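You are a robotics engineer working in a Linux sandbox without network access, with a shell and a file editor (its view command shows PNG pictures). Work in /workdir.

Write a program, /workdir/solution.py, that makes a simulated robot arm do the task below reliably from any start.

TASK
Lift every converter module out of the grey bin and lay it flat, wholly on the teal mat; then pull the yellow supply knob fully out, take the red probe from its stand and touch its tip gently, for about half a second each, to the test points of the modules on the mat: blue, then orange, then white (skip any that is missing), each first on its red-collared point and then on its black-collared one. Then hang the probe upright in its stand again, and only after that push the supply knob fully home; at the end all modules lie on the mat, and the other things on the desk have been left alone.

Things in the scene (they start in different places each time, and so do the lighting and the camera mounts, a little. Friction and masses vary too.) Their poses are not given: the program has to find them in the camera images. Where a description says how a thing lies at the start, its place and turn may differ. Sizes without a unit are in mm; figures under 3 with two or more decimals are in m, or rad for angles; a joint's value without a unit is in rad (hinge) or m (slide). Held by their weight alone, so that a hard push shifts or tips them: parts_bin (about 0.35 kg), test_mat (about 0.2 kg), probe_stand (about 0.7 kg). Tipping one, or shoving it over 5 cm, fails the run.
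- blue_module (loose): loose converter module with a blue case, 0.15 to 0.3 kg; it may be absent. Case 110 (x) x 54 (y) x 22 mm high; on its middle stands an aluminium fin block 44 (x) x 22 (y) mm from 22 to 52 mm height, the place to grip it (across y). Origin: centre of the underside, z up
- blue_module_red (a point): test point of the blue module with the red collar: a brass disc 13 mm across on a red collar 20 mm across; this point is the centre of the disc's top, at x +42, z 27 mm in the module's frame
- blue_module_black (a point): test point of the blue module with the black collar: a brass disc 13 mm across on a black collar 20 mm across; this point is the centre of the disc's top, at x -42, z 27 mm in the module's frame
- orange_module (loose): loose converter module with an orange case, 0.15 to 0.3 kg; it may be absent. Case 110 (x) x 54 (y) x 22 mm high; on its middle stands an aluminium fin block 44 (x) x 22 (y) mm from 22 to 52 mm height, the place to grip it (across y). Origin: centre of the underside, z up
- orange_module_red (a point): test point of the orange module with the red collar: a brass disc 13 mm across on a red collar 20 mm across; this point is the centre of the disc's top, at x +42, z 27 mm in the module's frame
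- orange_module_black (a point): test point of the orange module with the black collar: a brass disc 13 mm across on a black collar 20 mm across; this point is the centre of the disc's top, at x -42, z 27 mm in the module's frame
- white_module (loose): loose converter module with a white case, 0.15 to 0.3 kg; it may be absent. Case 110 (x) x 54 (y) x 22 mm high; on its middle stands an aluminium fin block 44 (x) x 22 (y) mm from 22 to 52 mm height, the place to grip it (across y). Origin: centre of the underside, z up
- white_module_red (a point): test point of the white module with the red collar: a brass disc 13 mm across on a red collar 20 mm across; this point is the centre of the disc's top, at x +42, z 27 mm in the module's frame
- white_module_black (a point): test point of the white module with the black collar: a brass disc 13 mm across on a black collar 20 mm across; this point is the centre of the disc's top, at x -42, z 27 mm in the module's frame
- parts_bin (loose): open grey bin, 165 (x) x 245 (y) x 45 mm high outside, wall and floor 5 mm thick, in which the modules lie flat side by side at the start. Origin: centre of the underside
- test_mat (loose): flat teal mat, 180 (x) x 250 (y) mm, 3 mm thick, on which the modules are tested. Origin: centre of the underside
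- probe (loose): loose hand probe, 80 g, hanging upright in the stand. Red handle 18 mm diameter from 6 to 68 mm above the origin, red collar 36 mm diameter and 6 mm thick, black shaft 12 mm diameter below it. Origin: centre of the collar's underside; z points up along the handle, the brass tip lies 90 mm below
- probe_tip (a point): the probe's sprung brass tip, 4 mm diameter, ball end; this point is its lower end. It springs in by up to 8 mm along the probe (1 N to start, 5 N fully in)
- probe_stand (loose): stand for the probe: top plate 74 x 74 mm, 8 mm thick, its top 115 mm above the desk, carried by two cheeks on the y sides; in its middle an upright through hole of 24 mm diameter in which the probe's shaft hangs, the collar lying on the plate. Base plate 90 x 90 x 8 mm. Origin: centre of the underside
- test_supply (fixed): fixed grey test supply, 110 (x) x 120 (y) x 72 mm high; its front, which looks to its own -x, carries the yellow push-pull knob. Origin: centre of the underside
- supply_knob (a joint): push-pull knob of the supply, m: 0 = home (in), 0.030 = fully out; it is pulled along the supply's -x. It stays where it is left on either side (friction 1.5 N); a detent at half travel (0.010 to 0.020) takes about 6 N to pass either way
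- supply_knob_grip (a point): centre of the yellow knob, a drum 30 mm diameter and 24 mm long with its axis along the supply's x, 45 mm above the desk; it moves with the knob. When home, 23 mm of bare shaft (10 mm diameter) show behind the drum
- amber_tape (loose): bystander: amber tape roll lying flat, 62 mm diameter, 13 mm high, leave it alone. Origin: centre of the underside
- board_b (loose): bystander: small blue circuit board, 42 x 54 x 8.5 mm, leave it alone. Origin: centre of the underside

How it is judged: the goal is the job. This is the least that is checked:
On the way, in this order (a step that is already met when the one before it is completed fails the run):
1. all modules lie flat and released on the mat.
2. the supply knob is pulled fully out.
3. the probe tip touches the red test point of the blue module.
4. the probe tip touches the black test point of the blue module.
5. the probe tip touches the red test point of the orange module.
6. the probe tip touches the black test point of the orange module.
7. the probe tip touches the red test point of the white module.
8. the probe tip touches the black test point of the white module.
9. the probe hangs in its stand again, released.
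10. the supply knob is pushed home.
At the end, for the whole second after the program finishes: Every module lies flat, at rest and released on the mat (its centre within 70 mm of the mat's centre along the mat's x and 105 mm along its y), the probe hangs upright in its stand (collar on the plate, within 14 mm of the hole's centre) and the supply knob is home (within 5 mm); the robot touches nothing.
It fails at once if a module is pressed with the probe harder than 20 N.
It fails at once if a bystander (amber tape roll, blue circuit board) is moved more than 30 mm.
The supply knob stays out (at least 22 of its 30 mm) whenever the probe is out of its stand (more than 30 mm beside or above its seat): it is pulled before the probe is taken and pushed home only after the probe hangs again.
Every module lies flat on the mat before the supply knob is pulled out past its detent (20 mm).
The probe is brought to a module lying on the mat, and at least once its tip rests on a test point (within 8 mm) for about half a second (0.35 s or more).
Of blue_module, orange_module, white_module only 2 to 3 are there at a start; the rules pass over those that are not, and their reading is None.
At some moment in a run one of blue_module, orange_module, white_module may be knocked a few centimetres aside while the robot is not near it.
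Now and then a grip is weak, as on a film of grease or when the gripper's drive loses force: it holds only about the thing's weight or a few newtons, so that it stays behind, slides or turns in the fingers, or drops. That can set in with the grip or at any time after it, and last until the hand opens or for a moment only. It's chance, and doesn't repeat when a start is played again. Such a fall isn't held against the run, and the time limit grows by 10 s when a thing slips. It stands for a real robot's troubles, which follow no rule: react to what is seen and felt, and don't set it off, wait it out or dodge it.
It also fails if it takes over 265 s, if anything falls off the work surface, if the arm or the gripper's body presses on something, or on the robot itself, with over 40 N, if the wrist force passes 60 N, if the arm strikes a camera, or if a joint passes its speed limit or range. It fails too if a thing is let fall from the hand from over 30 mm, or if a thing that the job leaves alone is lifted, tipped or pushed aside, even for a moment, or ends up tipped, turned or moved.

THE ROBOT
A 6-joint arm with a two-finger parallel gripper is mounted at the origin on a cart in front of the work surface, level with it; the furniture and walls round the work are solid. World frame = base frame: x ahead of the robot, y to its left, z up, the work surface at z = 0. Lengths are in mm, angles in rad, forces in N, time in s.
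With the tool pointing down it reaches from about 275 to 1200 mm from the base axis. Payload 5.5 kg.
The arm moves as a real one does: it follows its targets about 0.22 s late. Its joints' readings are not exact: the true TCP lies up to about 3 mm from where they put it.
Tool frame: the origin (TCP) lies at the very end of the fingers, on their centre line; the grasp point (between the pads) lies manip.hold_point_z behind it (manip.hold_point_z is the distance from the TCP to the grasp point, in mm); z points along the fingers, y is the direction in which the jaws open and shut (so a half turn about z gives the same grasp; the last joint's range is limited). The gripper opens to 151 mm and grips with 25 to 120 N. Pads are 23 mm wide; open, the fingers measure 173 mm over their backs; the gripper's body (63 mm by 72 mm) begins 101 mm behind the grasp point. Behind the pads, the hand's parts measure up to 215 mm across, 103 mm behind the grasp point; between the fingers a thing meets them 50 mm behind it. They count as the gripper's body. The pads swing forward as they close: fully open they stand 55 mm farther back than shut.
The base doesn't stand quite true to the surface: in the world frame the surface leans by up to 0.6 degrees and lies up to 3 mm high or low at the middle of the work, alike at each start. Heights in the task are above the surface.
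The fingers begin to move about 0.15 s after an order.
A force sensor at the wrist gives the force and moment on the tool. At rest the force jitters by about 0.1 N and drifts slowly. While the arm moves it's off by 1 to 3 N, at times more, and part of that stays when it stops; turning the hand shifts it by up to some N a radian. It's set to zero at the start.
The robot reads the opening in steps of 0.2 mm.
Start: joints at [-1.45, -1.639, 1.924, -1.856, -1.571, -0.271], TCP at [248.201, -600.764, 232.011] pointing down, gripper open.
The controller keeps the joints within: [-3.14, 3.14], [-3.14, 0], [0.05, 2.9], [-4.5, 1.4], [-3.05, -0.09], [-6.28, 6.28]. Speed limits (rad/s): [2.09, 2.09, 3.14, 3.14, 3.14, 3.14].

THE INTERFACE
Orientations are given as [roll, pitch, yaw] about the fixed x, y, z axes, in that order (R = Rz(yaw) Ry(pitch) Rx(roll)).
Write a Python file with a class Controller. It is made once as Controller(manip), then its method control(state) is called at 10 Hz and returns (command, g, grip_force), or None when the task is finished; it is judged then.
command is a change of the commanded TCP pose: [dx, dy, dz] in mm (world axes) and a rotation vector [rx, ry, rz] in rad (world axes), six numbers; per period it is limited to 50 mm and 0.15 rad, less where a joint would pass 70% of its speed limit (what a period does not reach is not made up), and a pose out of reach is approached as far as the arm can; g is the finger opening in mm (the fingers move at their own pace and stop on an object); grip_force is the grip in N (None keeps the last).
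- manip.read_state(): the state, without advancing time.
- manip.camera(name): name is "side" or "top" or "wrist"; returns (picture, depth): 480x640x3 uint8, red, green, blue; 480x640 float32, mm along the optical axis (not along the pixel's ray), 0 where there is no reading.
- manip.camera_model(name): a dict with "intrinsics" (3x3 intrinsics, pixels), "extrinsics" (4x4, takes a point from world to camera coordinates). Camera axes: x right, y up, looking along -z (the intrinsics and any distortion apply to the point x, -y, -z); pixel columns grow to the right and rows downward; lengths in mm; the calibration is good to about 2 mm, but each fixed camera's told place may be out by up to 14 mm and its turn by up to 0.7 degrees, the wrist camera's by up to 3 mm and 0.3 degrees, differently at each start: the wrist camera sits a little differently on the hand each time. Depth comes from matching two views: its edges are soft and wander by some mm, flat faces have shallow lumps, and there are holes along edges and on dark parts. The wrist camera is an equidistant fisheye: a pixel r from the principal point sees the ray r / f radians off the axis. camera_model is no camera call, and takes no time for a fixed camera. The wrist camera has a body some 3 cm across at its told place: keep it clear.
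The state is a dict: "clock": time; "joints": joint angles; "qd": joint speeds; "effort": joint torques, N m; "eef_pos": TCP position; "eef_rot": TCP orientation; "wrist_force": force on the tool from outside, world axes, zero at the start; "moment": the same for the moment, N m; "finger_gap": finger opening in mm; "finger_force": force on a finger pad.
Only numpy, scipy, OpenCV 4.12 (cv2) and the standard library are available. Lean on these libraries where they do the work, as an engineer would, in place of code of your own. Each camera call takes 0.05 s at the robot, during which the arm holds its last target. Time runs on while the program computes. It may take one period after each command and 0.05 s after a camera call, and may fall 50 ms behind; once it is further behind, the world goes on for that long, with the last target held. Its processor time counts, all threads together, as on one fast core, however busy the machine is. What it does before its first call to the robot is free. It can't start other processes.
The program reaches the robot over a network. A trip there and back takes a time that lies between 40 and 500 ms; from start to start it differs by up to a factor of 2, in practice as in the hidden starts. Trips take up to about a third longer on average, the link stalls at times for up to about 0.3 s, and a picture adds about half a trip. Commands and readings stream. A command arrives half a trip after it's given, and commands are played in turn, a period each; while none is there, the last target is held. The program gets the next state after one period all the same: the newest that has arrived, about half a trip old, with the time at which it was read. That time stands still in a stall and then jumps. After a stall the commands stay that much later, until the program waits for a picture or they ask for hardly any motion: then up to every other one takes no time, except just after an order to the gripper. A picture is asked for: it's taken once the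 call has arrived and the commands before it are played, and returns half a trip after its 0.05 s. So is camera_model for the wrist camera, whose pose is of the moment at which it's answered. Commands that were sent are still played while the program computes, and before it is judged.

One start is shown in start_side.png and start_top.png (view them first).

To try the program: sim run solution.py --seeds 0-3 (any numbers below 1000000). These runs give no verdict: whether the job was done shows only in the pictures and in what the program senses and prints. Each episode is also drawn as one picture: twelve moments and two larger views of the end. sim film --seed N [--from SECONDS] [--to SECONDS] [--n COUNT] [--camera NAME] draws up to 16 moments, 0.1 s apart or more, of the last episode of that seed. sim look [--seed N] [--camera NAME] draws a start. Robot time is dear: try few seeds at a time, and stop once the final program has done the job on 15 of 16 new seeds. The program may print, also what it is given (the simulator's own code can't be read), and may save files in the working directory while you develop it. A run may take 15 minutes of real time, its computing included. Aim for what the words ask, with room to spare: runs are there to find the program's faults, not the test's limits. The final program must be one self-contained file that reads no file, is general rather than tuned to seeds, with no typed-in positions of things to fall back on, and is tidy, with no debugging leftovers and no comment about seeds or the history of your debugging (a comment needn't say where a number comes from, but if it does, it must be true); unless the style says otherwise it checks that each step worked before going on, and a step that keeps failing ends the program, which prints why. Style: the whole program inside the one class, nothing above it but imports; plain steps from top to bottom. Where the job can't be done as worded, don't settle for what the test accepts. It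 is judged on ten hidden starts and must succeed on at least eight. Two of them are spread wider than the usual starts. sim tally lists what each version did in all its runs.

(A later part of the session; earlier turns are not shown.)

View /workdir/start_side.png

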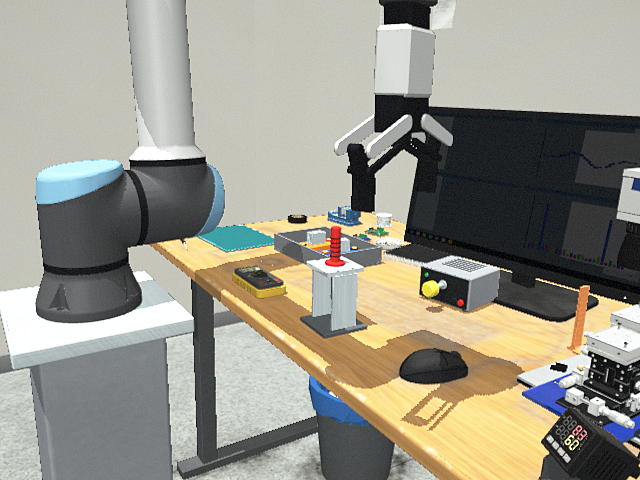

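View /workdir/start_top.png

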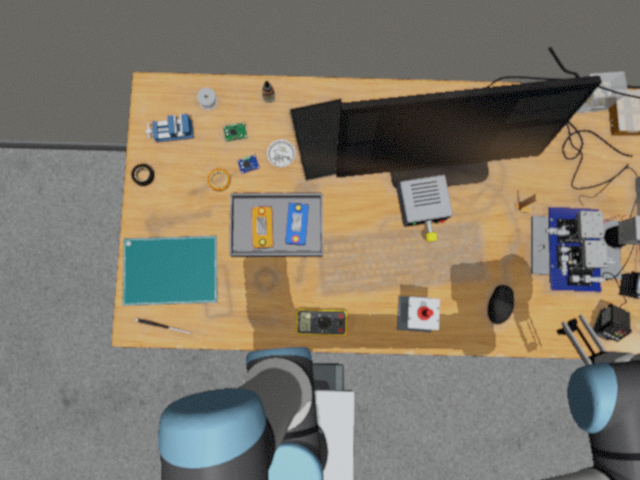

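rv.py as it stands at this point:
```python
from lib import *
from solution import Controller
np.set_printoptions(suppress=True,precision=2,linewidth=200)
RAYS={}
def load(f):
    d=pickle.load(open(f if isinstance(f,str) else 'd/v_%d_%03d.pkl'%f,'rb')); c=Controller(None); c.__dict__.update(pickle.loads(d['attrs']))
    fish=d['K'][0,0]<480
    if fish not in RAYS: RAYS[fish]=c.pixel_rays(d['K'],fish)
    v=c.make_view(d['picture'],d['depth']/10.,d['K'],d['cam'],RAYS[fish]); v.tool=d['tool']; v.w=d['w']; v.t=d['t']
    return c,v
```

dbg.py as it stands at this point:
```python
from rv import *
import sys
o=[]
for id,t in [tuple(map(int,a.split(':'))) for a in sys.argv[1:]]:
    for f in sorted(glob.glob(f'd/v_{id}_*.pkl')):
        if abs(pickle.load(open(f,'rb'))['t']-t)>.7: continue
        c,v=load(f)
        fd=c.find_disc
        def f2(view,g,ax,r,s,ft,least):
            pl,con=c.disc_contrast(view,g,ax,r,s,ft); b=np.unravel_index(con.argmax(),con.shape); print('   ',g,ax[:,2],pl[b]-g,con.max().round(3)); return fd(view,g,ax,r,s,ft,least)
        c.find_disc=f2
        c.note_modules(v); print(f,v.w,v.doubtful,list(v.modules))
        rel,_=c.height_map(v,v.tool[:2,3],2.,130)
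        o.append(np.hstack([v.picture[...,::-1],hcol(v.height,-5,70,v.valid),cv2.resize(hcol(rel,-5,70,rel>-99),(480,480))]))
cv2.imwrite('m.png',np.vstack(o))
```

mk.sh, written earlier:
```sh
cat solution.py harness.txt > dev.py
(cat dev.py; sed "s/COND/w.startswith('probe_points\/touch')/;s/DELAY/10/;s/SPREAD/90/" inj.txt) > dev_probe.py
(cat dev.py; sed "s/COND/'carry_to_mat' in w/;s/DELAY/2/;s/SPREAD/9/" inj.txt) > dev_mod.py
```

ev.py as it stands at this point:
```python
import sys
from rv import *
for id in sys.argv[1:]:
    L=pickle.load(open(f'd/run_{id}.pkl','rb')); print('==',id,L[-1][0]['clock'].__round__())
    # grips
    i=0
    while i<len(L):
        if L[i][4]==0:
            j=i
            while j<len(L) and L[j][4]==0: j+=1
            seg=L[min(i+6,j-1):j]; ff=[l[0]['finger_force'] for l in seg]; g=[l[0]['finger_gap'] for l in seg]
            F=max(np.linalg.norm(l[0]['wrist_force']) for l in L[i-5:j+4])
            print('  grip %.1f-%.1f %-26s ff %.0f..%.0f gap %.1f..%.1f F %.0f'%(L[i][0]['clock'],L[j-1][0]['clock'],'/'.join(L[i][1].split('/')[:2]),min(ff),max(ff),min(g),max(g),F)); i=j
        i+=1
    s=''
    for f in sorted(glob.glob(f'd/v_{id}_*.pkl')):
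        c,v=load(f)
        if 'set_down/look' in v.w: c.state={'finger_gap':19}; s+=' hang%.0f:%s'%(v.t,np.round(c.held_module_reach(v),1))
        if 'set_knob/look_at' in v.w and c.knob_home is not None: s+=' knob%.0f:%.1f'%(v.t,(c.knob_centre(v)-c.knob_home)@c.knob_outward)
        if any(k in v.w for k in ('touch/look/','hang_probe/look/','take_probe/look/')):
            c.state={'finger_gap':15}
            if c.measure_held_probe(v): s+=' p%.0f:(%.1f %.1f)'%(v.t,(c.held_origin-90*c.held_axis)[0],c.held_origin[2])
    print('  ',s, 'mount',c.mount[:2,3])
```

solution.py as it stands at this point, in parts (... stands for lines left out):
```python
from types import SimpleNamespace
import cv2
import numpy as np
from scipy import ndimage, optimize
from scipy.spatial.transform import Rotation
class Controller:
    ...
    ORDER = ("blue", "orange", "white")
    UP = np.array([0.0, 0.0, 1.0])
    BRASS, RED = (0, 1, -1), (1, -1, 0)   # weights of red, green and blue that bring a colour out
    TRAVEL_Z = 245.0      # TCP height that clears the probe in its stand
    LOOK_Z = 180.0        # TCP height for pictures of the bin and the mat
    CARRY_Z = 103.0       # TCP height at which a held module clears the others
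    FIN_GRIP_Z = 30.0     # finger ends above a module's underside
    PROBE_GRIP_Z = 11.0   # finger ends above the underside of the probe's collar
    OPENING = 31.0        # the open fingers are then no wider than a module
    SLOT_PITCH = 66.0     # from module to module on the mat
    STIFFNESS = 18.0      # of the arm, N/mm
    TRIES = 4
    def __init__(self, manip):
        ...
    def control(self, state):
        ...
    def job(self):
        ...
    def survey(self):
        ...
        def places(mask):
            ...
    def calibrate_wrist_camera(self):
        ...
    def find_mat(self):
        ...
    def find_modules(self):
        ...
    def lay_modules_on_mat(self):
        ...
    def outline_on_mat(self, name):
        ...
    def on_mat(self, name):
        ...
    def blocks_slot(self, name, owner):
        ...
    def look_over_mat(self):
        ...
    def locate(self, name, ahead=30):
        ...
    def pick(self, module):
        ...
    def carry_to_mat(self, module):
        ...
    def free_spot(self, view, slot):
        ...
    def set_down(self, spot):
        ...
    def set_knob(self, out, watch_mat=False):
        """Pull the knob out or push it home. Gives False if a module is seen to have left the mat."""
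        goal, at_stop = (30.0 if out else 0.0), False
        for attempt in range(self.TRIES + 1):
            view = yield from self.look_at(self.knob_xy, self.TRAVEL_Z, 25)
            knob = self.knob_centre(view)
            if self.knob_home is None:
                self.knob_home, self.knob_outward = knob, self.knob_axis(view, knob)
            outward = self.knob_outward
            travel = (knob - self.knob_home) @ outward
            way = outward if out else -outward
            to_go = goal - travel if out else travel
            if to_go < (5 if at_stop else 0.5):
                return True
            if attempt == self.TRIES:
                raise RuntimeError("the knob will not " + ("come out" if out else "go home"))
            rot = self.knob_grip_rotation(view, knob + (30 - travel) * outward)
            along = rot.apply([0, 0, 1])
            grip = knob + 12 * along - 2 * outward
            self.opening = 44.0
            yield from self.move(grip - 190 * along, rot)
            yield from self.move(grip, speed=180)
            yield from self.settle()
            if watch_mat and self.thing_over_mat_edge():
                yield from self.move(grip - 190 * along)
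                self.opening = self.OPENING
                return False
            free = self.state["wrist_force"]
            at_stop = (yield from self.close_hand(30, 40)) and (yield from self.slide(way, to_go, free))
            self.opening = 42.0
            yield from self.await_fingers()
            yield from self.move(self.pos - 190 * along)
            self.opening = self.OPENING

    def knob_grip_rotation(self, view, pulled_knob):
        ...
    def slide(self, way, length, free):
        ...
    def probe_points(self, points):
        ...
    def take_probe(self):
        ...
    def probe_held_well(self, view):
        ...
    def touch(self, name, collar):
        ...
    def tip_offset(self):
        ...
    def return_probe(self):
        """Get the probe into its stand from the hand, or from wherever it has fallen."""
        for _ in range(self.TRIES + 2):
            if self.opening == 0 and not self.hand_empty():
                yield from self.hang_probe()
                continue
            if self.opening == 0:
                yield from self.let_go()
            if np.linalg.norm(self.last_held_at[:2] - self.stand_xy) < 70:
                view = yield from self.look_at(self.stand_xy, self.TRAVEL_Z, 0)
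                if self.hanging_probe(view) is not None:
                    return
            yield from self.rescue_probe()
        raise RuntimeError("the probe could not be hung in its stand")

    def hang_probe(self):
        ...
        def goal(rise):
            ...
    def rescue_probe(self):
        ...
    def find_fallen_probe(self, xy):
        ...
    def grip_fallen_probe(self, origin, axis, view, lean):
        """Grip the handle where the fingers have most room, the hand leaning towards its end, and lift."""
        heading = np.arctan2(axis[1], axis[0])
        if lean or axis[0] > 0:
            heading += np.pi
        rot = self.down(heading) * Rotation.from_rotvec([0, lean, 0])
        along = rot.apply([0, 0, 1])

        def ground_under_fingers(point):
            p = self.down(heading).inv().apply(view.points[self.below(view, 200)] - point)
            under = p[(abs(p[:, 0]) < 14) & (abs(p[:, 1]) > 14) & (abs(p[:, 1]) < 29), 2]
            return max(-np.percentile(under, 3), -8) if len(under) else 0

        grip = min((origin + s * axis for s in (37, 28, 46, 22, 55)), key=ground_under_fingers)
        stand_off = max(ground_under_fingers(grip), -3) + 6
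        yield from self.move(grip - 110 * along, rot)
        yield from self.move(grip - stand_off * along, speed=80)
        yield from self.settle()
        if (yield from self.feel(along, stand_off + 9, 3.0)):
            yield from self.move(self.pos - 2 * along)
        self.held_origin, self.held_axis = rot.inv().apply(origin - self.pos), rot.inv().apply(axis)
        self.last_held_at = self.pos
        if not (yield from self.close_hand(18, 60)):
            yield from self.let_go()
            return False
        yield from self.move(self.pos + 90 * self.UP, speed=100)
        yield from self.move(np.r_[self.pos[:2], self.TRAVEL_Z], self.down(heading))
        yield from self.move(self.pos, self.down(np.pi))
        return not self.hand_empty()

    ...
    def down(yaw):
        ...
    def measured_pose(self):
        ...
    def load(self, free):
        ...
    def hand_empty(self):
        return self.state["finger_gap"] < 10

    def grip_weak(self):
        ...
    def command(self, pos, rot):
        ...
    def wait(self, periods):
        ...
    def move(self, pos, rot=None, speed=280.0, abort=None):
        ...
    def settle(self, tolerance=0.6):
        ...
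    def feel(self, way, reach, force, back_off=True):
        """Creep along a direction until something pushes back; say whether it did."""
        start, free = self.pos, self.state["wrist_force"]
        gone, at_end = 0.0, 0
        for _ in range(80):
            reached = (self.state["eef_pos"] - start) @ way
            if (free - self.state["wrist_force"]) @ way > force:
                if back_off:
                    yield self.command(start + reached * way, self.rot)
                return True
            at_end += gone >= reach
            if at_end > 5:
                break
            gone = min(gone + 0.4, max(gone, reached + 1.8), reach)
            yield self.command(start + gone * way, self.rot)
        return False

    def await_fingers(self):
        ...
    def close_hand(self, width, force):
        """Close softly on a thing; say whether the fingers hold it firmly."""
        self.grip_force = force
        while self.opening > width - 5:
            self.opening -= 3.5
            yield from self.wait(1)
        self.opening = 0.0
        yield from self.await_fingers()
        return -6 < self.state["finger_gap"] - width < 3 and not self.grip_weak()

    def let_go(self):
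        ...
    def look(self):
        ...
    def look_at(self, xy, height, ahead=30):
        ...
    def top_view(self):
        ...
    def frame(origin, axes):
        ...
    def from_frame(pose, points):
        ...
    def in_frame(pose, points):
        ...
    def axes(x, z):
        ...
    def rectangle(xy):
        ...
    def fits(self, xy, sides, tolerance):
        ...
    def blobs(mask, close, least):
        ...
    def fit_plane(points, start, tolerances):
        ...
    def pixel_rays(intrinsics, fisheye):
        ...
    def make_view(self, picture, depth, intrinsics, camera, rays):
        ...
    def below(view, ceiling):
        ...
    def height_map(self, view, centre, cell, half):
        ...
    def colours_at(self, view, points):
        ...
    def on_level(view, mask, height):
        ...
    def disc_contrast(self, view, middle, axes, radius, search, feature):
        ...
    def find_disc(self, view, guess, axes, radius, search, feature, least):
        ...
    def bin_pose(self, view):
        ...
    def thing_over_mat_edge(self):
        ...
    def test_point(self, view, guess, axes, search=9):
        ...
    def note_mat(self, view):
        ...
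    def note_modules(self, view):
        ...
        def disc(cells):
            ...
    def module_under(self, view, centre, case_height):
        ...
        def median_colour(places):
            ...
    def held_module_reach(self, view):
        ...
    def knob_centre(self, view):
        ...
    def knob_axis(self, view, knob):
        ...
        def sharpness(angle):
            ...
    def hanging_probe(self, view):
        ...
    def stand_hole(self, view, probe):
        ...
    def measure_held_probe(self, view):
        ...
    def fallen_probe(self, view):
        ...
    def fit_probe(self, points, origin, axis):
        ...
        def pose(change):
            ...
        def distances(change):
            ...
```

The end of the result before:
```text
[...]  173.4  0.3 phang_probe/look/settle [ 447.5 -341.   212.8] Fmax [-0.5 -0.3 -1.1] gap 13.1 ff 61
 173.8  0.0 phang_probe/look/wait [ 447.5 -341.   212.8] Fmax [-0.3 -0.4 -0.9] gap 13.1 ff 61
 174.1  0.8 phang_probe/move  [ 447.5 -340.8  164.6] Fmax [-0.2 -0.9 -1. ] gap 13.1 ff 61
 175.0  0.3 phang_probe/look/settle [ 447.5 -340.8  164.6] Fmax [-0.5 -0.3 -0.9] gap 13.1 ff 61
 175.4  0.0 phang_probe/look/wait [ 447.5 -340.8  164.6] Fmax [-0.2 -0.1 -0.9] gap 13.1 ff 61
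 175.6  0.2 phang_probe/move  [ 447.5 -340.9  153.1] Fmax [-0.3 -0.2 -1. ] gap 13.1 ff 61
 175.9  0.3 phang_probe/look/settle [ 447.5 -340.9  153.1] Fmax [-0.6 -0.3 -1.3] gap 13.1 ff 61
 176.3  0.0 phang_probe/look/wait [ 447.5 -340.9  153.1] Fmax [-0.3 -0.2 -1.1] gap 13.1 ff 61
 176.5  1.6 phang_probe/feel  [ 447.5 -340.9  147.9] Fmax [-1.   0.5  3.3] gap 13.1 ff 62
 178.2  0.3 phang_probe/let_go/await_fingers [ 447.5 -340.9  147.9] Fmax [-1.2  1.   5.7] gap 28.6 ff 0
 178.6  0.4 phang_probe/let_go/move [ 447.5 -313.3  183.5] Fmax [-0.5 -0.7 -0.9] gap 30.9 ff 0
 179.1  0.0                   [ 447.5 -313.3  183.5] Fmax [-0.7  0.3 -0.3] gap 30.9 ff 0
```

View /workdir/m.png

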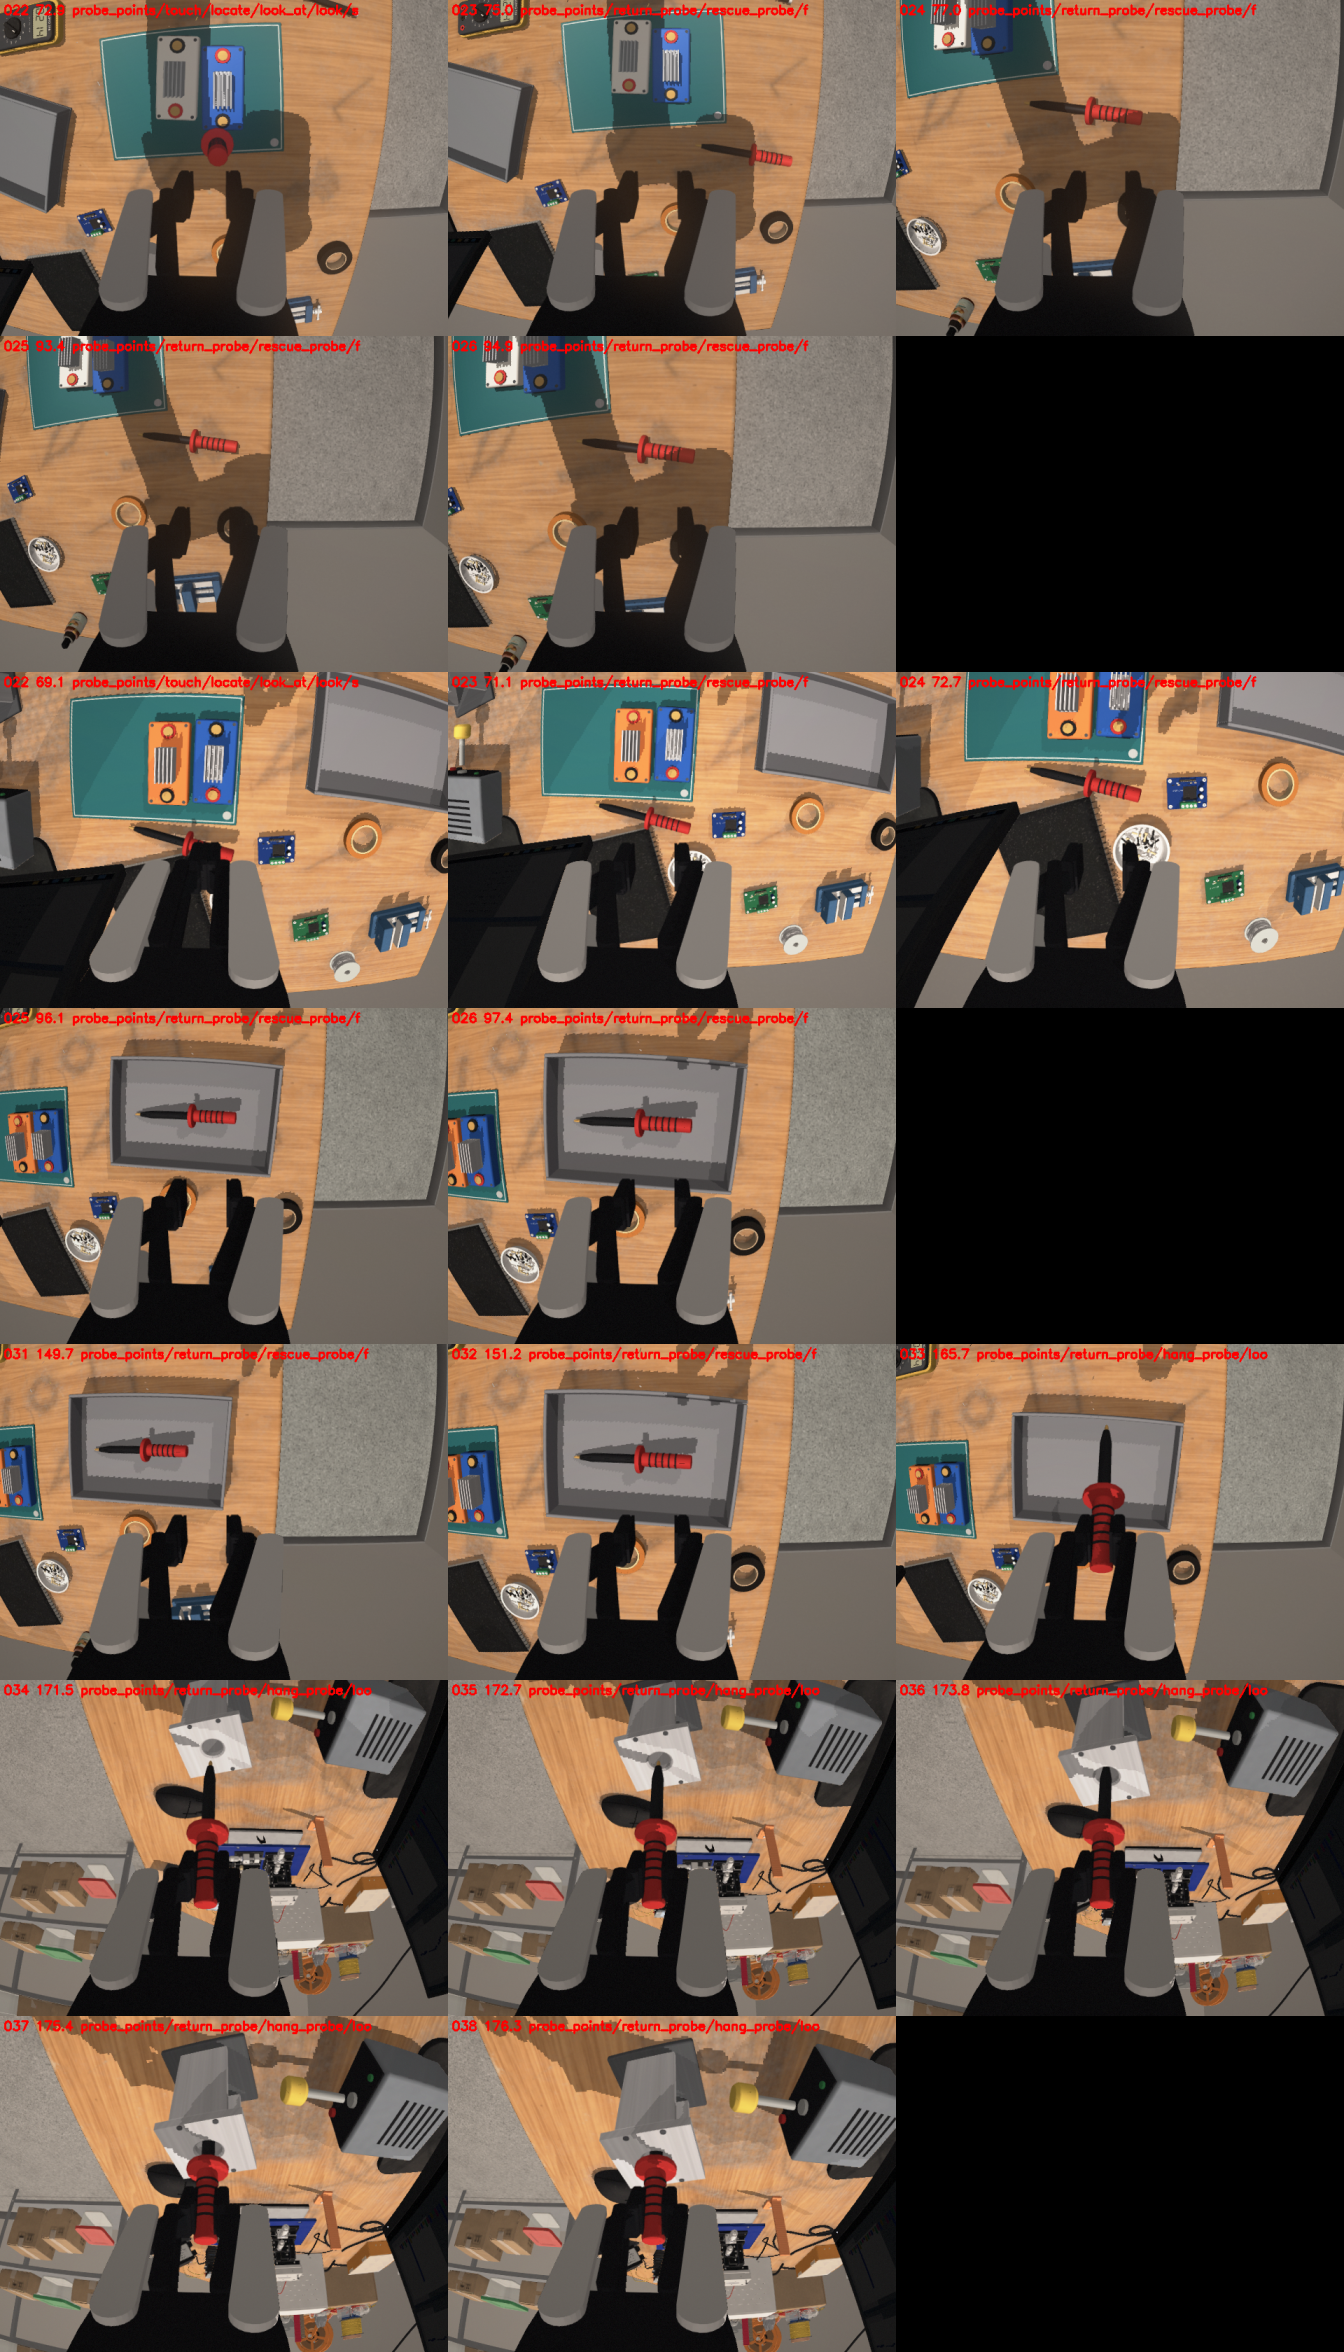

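```bash
cd /workdir; python3 - <<'E'
exec(open('ed.py').read())
rep('''        def ground_under_fingers(point):
            p = self.down(heading).inv().apply(view.points[self.below(view, 200)] - point)
''','''        ground = view.points[self.below(view, origin[2] + 70)]

        def ground_under_fingers(point):
            p = self.down(heading).inv().apply(ground - point)
''')
rep("stand_off + 9, 3.0","stand_off + 12, 3.0")
rep('''["finger_gap"] < 10''','''["finger_gap"] < 7''')
rep("return -6 < self.state","return -9 < self.state")
rep("range(self.TRIES + 2)","range(2 * self.TRIES)")
rep('''            if to_go < (5 if at_stop else 0.5):
''','''            if at_stop and to_go < 7:
                self.knob_home = knob - goal * outward
''')
rep("goal - travel if out else travel","max(goal - travel if out else travel, 0)")
rep("        for _ in range(80):\n            reached","        for _ in range(40 + int(6 * reach)):\n            reached")
save()
E
python3 - <<'E'
from rv import *
for id in (87192,9716):
  for f in sorted(glob.glob(f'd/v_{id}_*.pkl')):
    d=pickle.load(open(f,'rb'))
    if d['K'][0,0]>480: print(f,d['t']); cv2.imwrite(f'top_{id}.png',d['picture'][100:400,80:560,::-1]) if d['t']>1 else 0
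E
python3 an.py 87192 v 40 70; sh mk.sh;  sim run dev_probe.py --seeds 14,47 | tee out.txt; sim run dev_mod.py --seeds 48-50 | tee -a out.txt;  python3 ev.py $(grep -o 'id [0-9]*' out.txt | cut -c4-)
```

View /workdir/m.png

```text
d/v_87192_000.pkl 0.0
d/v_87192_018.pkl 48.5583
d/v_9716_000.pkl 0.0
d/v_9716_032.pkl 89.7083
seed 14: ran (193.6 s, 0.29 s of it while the program computed)
  peaks (forces smoothed over 0.04 s; joint_speed as a share of its limit): {'wrist_N': 22.36, 'joint_speed': 0.48}
  printed:
    id 21631
    inject 72.5 probe_points/touch/locate/look_at/move
    Done at 192 s
seed 47: ran (150.53 s, 0.44 s of it while the program computed)
  peaks (forces smoothed over 0.04 s; joint_speed as a share of its limit): {'wrist_N': 15.14, 'joint_speed': 0.37}
  printed:
    id 7609
    inject 93.05 probe_points/touch/feel
    Done at 149 s
seed 14 drawn, picture: /workdir/pics/film_36_14.png
seed 47 drawn, picture: /workdir/pics/film_36_47.png
2 run
seed 48: ran (34.04 s, 0.39 s of it while the program computed)
  peaks (forces smoothed over 0.04 s; joint_speed as a share of its limit): {'wrist_N': 12.67, 'joint_speed': 0.37}
  printed:
    id 84981
    inject 18.2917 lay_modules_on_mat/carry_to_mat/move
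    Stopped at 33 s: the orange module cannot be found
seed 49: ran (57.88 s, 0.18 s of it while the program computed)
  peaks (forces smoothed over 0.04 s; joint_speed as a share of its limit): {'wrist_N': 12.3, 'joint_speed': 0.46}
  printed:
    id 74033
    inject 18.7667 lay_modules_on_mat/carry_to_mat/move
    Stopped at 57 s: the knob is not where the top camera saw it
seed 50: ran (165.61 s, 0.38 s of it while the program computed)
  peaks (forces smoothed over 0.04 s; joint_speed as a share of its limit): {'wrist_N': 25.45, 'joint_speed': 0.37}
  printed:
    id 25066
    inject 18.1917 lay_modules_on_mat/carry_to_mat/move
    Done at 164 s
seed 48 drawn, picture: /workdir/pics/film_39_48.png
seed 49 drawn, picture: /workdir/pics/film_39_49.png
seed 50 drawn, picture: /workdir/pics/film_39_50.png
3 run
== 21631 192
  grip 18.4-26.8 lay_modules_on_mat/pick    ff 60..61 gap 18.6..18.8 F 11
  grip 36.0-44.9 lay_modules_on_mat/pick    ff 60..63 gap 18.6..18.8 F 23
  grip 55.0-58.5 set_knob/close_hand        ff 39..41 gap 27.5..27.6 F 18
  grip 65.7-73.2 probe_points/take_probe    ff 0..60 gap 15.2..32.1 F 5
  grip 83.5-94.2 probe_points/return_probe  ff 62..62 gap 11.9..11.9 F 11
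  grip 109.8-125.7 probe_points/return_probe  ff 61..61 gap 13.8..13.8 F 7
  grip 133.2-173.6 probe_points/take_probe    ff 59..60 gap 15.2..15.2 F 11
  grip 181.0-185.5 set_knob/close_hand        ff 40..40 gap 27.5..27.6 F 18
    hang23:30.9 hang25:30.8 hang41:30.8 hang43:30.8 knob61:28.3 p68:(-0.1 11.5) p115:(77.8 19.3) p119:(78.3 19.2) p120:(78.0 19.2) p122:(77.6 19.2) p123:(77.7 19.2) p124:(77.5 19.3) p136:(0.8 11.5) p142:(0.3 11.4) p148:(1.3 11.4) p154:(0.5 11.5) p158:(0.7 11.5) p163:(0.6 11.5) p167:(1.4 11.4) p169:(0.4 11.5) p170:(0.6 11.5) p171:(0.7 11.4) p172:(-1.0 11.3) knob177:30.1 knob188:-0.8 mount [91.16 12.79]
== 7609 149
  grip 16.9-25.9 lay_modules_on_mat/pick    ff 60..62 gap 18.8..19.0 F 13
  grip 35.8-44.9 lay_modules_on_mat/pick    ff 60..61 gap 18.8..19.0 F 10
  grip 54.8-64.1 lay_modules_on_mat/pick    ff 60..61 gap 18.8..19.0 F 10
  grip 73.3-76.7 set_knob/close_hand        ff 40..41 gap 27.5..27.5 F 13
  grip 84.2-131.2 probe_points/take_probe    ff 0..60 gap 15.0..32.1 F 8
  grip 138.7-142.7 set_knob/close_hand        ff 41..41 gap 27.3..27.3 F 15
    hang22:31.2 hang24:31.2 hang41:31.2 hang43:31.2 hang60:31.4 hang62:31.3 knob80:24.3 p87:(-0.8 12.4) p91:(0.1 12.5) p96:(-2.3 11.6) p102:(-0.9 11.8) p107:(-2.1 11.8) p113:(-0.9 11.8) p118:(-1.3 11.8) p122:(-1.5 11.8) p125:(-0.4 11.8) p126:(-0.9 11.9) p127:(-0.6 11.8) p129:(-1.7 11.8) p130:(-2.2 11.6) knob135:30.2 knob146:3.0 mount [88.89 12.36]
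== 84981 33
  grip 16.5-19.7 lay_modules_on_mat/pick    ff 0..61 gap 0.0..32.1 F 12
    mount [85.93 14.88]
== 74033 57
  grip 16.5-19.7 lay_modules_on_mat/pick    ff 0..61 gap 0.2..32.1 F 11
  grip 25.4-33.0 lay_modules_on_mat/pick    ff 60..61 gap 18.4..18.4 F 13
  grip 42.3-50.8 lay_modules_on_mat/pick    ff 60..61 gap 18.4..18.6 F 10
    hang29:32.2 hang31:32.1 hang47:31.8 hang49:31.7 mount [88.59 12.5 ]
== 25066 164
  grip 16.6-20.5 lay_modules_on_mat/pick    ff 0..61 gap 0.0..32.1 F 12
  grip 26.5-35.2 lay_modules_on_mat/pick    ff 60..62 gap 18.2..18.4 F 26
  grip 44.4-53.2 lay_modules_on_mat/pick    ff 60..62 gap 18.2..18.4 F 12
  grip 62.6-71.3 lay_modules_on_mat/pick    ff 60..62 gap 18.2..18.4 F 13
  grip 88.1-92.2 set_knob/close_hand        ff 40..41 gap 27.1..27.3 F 17
  grip 99.6-147.4 probe_points/take_probe    ff 59..60 gap 15.2..15.2 F 7
  grip 154.8-159.0 set_knob/close_hand        ff 41..42 gap 27.1..27.3 F 26
    hang32:32.5 hang33:32.4 hang50:32.1 hang51:32.0 hang68:32.1 hang69:32.1 knob85:0.1 knob95:28.2 p102:(-1.1 13.6) p106:(-0.9 13.8) p111:(-0.8 13.7) p117:(-0.5 13.8) p122:(-1.0 13.6) p128:(-0.8 13.6) p133:(-1.5 13.7) p138:(-1.2 13.6) p141:(-2.1 13.7) p142:(-1.2 13.8) p143:(-1.4 13.5) p145:(-2.1 13.5) p146:(-1.7 13.5) knob151:29.7 knob161:0.1 mount [88.88 12.17]
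```

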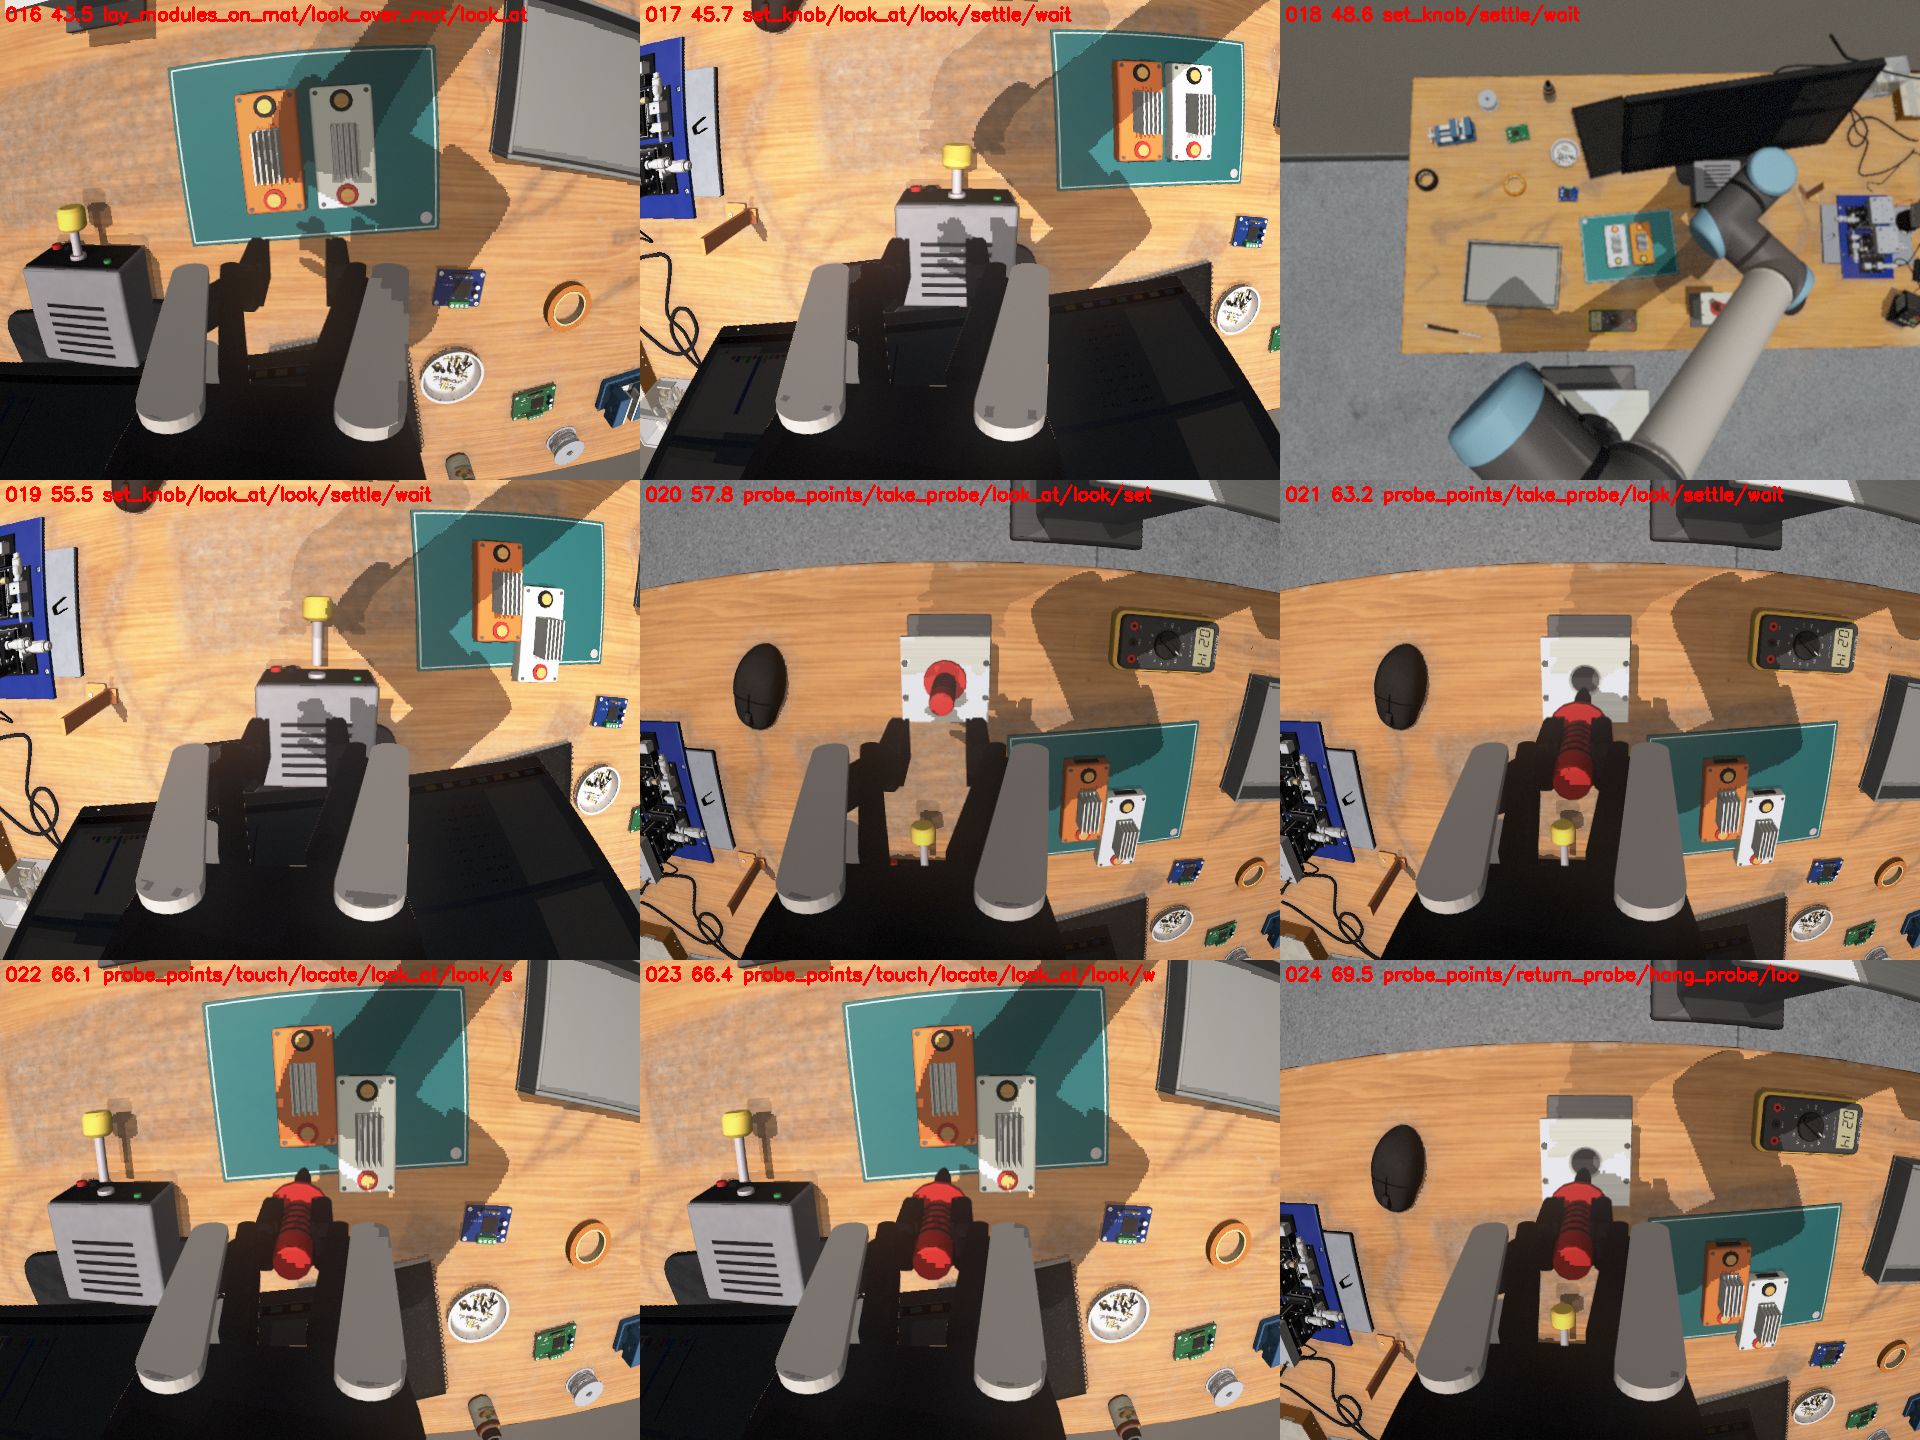

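```bash
cd /workdir; python3 - <<'E'
from rv import *
o=[]
for id in (74033,7609,25066):
  for f in sorted(glob.glob(f'd/v_{id}_*.pkl')):
    d=pickle.load(open(f,'rb'))
    if 'set_knob' not in d['w']: continue
    c,v=load(f)
    if d['K'][0,0]>480:
        if id==25066: o.append(cv2.resize(v.picture[130:370,100:420,::-1],(480,360))); print({n:c.outline_on_mat(n)[4] for n in c.slots},c.top_error)
        continue
    hue,sat,val=cv2.split(v.hsv)
    near=v.valid&(np.linalg.norm(v.points[...,:2]-c.knob_xy,axis=2)<80)
    m=near&(abs(v.height-47)<19)&(hue>21)&(hue<38)&(sat>90)
    im=v.picture[...,::-1].copy(); im[m&~cv2.erode(m.astype(np.uint8),np.ones((3,3))).astype(bool)]=(255,0,0)
    k=near&(abs(v.height-58)<4)&(sat>60); print(id,v.t,c.knob_xy,np.percentile(v.hsv[k],[10,50,90],axis=0).T.tolist() if k.any() else '')
    if id!=25066: o.append(cv2.resize(im[70:220,210:410],(480,360),interpolation=0))
while len(o)%3:o.append(o[0]*0)
cv2.imwrite('m0.png',np.vstack([np.hstack(o[i:i+3]) for i in range(0,len(o),3)]))
E
python3 an.py 7609 75.5 77; python3 an.py 7609 141.5 143; python3 dbg.py 84981:22 2>&1 | tail -1;  python3 an.py 84981 v 20 26
```

View /workdir/m0.png

View /workdir/m.png

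```text
74033 56.2083 [ 556.86 -357.21] [[11.0, 20.0, 21.0], [73.0, 148.0, 151.0], [70.0, 145.0, 150.0]]
7609 69.65 [ 573.79 -371.9 ] [[22.0, 23.0, 24.0], [153.0, 160.0, 162.0], [184.0, 216.0, 230.0]]
7609 79.7417 [ 573.79 -371.9 ] [[22.0, 23.0, 24.0], [152.0, 159.0, 162.0], [185.7, 218.0, 231.0]]
7609 135.1167 [ 573.79 -371.9 ] [[22.0, 23.0, 24.0], [152.0, 159.0, 162.0], [180.0, 217.0, 231.0]]
7609 145.8667 [ 573.79 -371.9 ] [[22.0, 23.0, 24.0], [153.0, 160.0, 162.0], [191.6, 217.0, 230.0]]
25066 76.4083 [ 559.27 -338.01] [[26.0, 29.0, 30.0], [112.0, 126.0, 146.10000000000002], [235.8, 255.0, 255.0]]
{'blue': array([ -1.82, -64.25,   0.04]), 'white': array([-0.23,  1.43, -0.02]), 'orange': array([ 1.59, 66.3 ,  0.01])} [-18.28 -12.25   0.  ]
25066 84.8417 [ 559.27 -338.01] [[26.0, 29.0, 30.0], [113.0, 126.0, 148.60000000000002], [229.8, 255.0, 255.0]]
25066 94.8167 [ 559.27 -338.01] [[25.0, 29.0, 30.0], [111.0, 126.0, 152.0], [224.0, 255.0, 255.0]]
25066 151.4667 [ 559.27 -338.01] [[25.0, 29.0, 30.0], [111.0, 126.0, 152.0], [226.0, 255.0, 255.0]]
25066 161.4917 [ 559.27 -338.01] [[26.0, 29.0, 30.0], [113.0, 126.0, 149.0], [235.0, 255.0, 255.0]]
75.54 set_knob/slide/move          [ 541.  -388.8   34.6] [4.3 0.4 0.4] [ 3.  -2.3  1.3] 27.5 40.4 [ -8.9 -13.8   2.2]
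75.64 set_knob/slide/move          [ 540.8 -388.8   34.6] [3.1 0.1 0.4] [ 2.6 -2.6  1.2] 27.5 40.4 [ -9.1 -13.7   2.3]
75.74 set_knob/slide/settle/wait   [ 540.8 -388.8   34.6] [ 2.1 -0.2  0.4] [ 2.6 -2.3  1.3] 27.5 40.4 [ -9.4 -13.8   2.3]
75.84 set_knob/slide/feel          [ 540.4 -388.9   34.6] [ 1.7 -0.3  0.5] [ 2.5 -2.6  1.5] 27.5 40.4 [ -9.6 -13.8   2.3]
75.94 set_knob/slide/feel          [ 540.  -389.    34.6] [ 1.6 -0.3  0.4] [ 2.5 -2.6  1.5] 27.5 40.4 [ -9.6 -13.7   2.4]
76.04 set_knob/slide/feel          [ 539.6 -389.1   34.6] [ 1.8 -0.3  0.5] [ 2.7 -2.5  1.6] 27.5 40.4 [ -9.5 -13.7   2.3]
76.14 set_knob/slide/feel          [ 539.2 -389.2   34.6] [ 1.9 -0.2  0.5] [ 2.7 -2.5  1.7] 27.5 40.4 [ -9.6 -13.7   2.3]
76.24 set_knob/slide/feel          [ 538.9 -389.3   34.6] [ 1.9 -0.2  0.5] [ 2.9 -2.5  1.6] 27.5 40.4 [ -9.6 -13.6   2.3]
76.34 set_knob/slide/feel          [ 538.5 -389.4   34.6] [ 1.9 -0.2  0.5] [ 2.6 -2.7  1.6] 27.5 40.4 [ -9.7 -13.6   2.5]
76.44 set_knob/slide/feel          [ 538.1 -389.5   34.6] [ 1.9 -0.2  0.5] [ 2.7 -2.6  1.5] 27.5 40.4 [ -9.7 -13.7   2.4]
76.54 set_knob/slide/feel          [ 537.7 -389.6   34.6] [ 1.9 -0.2  0.5] [ 2.6 -2.9  1.5] 27.5 40.4 [ -9.9 -13.6   2.3]
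76.64 set_knob/slide/feel          [ 537.6 -389.6   34.6] [ 1.9 -0.2  0.5] [ 6.5 -2.  -0.1] 27.5 40.3 [ -6.4 -29.9   2.4]
76.74 set_knob/slide/feel          [ 539.3 -389.2   34.6] [ 0.2 -0.7  0.5] [ 9.8 -1.3 -1.6] 27.5 40.3 [ -4.  -43.5   2.5]
76.84 set_knob/await_fingers/wait  [ 539.3 -389.2   34.6] [ 0.1 -0.7  0.5] [12.6 -0.9 -2.7] 27.5 40.2 [ -1.7 -55.    2.9]
76.94 set_knob/await_fingers/wait  [ 539.3 -389.2   34.6] [ 0.1 -0.6  0.5] [11.5 -0.9 -2.5] 27.5 40.3 [ -2.6 -50.8   2.8]
141.57 set_knob/slide/feel          [ 569.6 -381.7   34.6] [-1.4 -0.9  0.3] [-0.9 -2.4  2.4] 27.3 41.1 [-8.7 -0.8  1.8]
141.67 set_knob/slide/feel          [ 570.  -381.6   34.6] [-1.5 -0.9  0.3] [-0.9 -2.4  2.2] 27.3 41.1 [-8.7 -0.9  1.9]
141.77 set_knob/slide/feel          [ 570.4 -381.5   34.6] [-1.5 -0.9  0.3] [-0.9 -2.2  2.2] 27.3 41.1 [-8.6 -0.7  1.9]
141.87 set_knob/slide/feel          [ 570.8 -381.4   34.6] [-1.5 -0.9  0.3] [-0.8 -2.3  2. ] 27.3 41.1 [-8.6 -0.9  1.9]
141.97 set_knob/slide/feel          [ 571.1 -381.3   34.6] [-1.5 -0.9  0.3] [-0.6 -2.4  2.2] 27.3 41.1 [-8.5 -0.9  1.8]
142.07 set_knob/slide/feel          [ 571.5 -381.2   34.6] [-1.5 -0.9  0.3] [-0.6 -2.3  2.2] 27.3 41.1 [-8.4 -0.7  1.9]
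142.17 set_knob/slide/feel          [ 571.9 -381.1   34.6] [-1.5 -0.8  0.3] [-0.8 -2.4  2. ] 27.3 41.1 [-8.3 -0.9  1.9]
142.27 set_knob/slide/feel          [ 572.3 -381.    34.6] [-1.5 -0.8  0.3] [-1.  -2.1  2.2] 27.3 41.1 [-8.2 -0.7  1.9]
142.37 set_knob/slide/feel          [ 572.7 -380.9   34.6] [-1.5 -0.8  0.3] [-0.7 -2.   2.2] 27.3 41.1 [-8.2 -0.8  1.8]
142.47 set_knob/slide/feel          [ 573.1 -380.8   34.6] [-1.5 -0.8  0.3] [-0.7 -1.9  2.3] 27.3 41.1 [-8.1 -0.7  1.8]
142.57 set_knob/slide/feel          [ 573.4 -380.7   34.6] [-1.6 -0.9  0.3] [-4.4 -2.7  3.8] 27.3 41.1 [-11.1  14.4   1.7]
142.67 set_knob/slide/feel          [ 571.7 -381.1   34.6] [ 0.1 -0.5  0.3] [-7.7 -3.5  5.3] 27.3 41.2 [-13.8  28.    1.6]
142.77 set_knob/await_fingers/wait  [ 571.7 -381.1   34.6] [ 0.2 -0.4  0.3] [-10.9  -4.1   6.7] 27.3 41.3 [-16.4  41.5   1.4]
142.87 set_knob/await_fingers/wait  [ 571.7 -381.1   34.6] [ 0.2 -0.4  0.3] [-12.1  -4.1   7.6] 27.3 41.4 [-17.   46.6   1.3]
142.97 set_knob/await_fingers/wait  [ 571.7 -381.1   34.6] [ 0.1 -0.5  0.3] [-8.2 -3.9  5.4] 27.3 41.3 [-15.1  29.7   1.5]
AttributeError: 'types.SimpleNamespace' object has no attribute 'doubtful'
```

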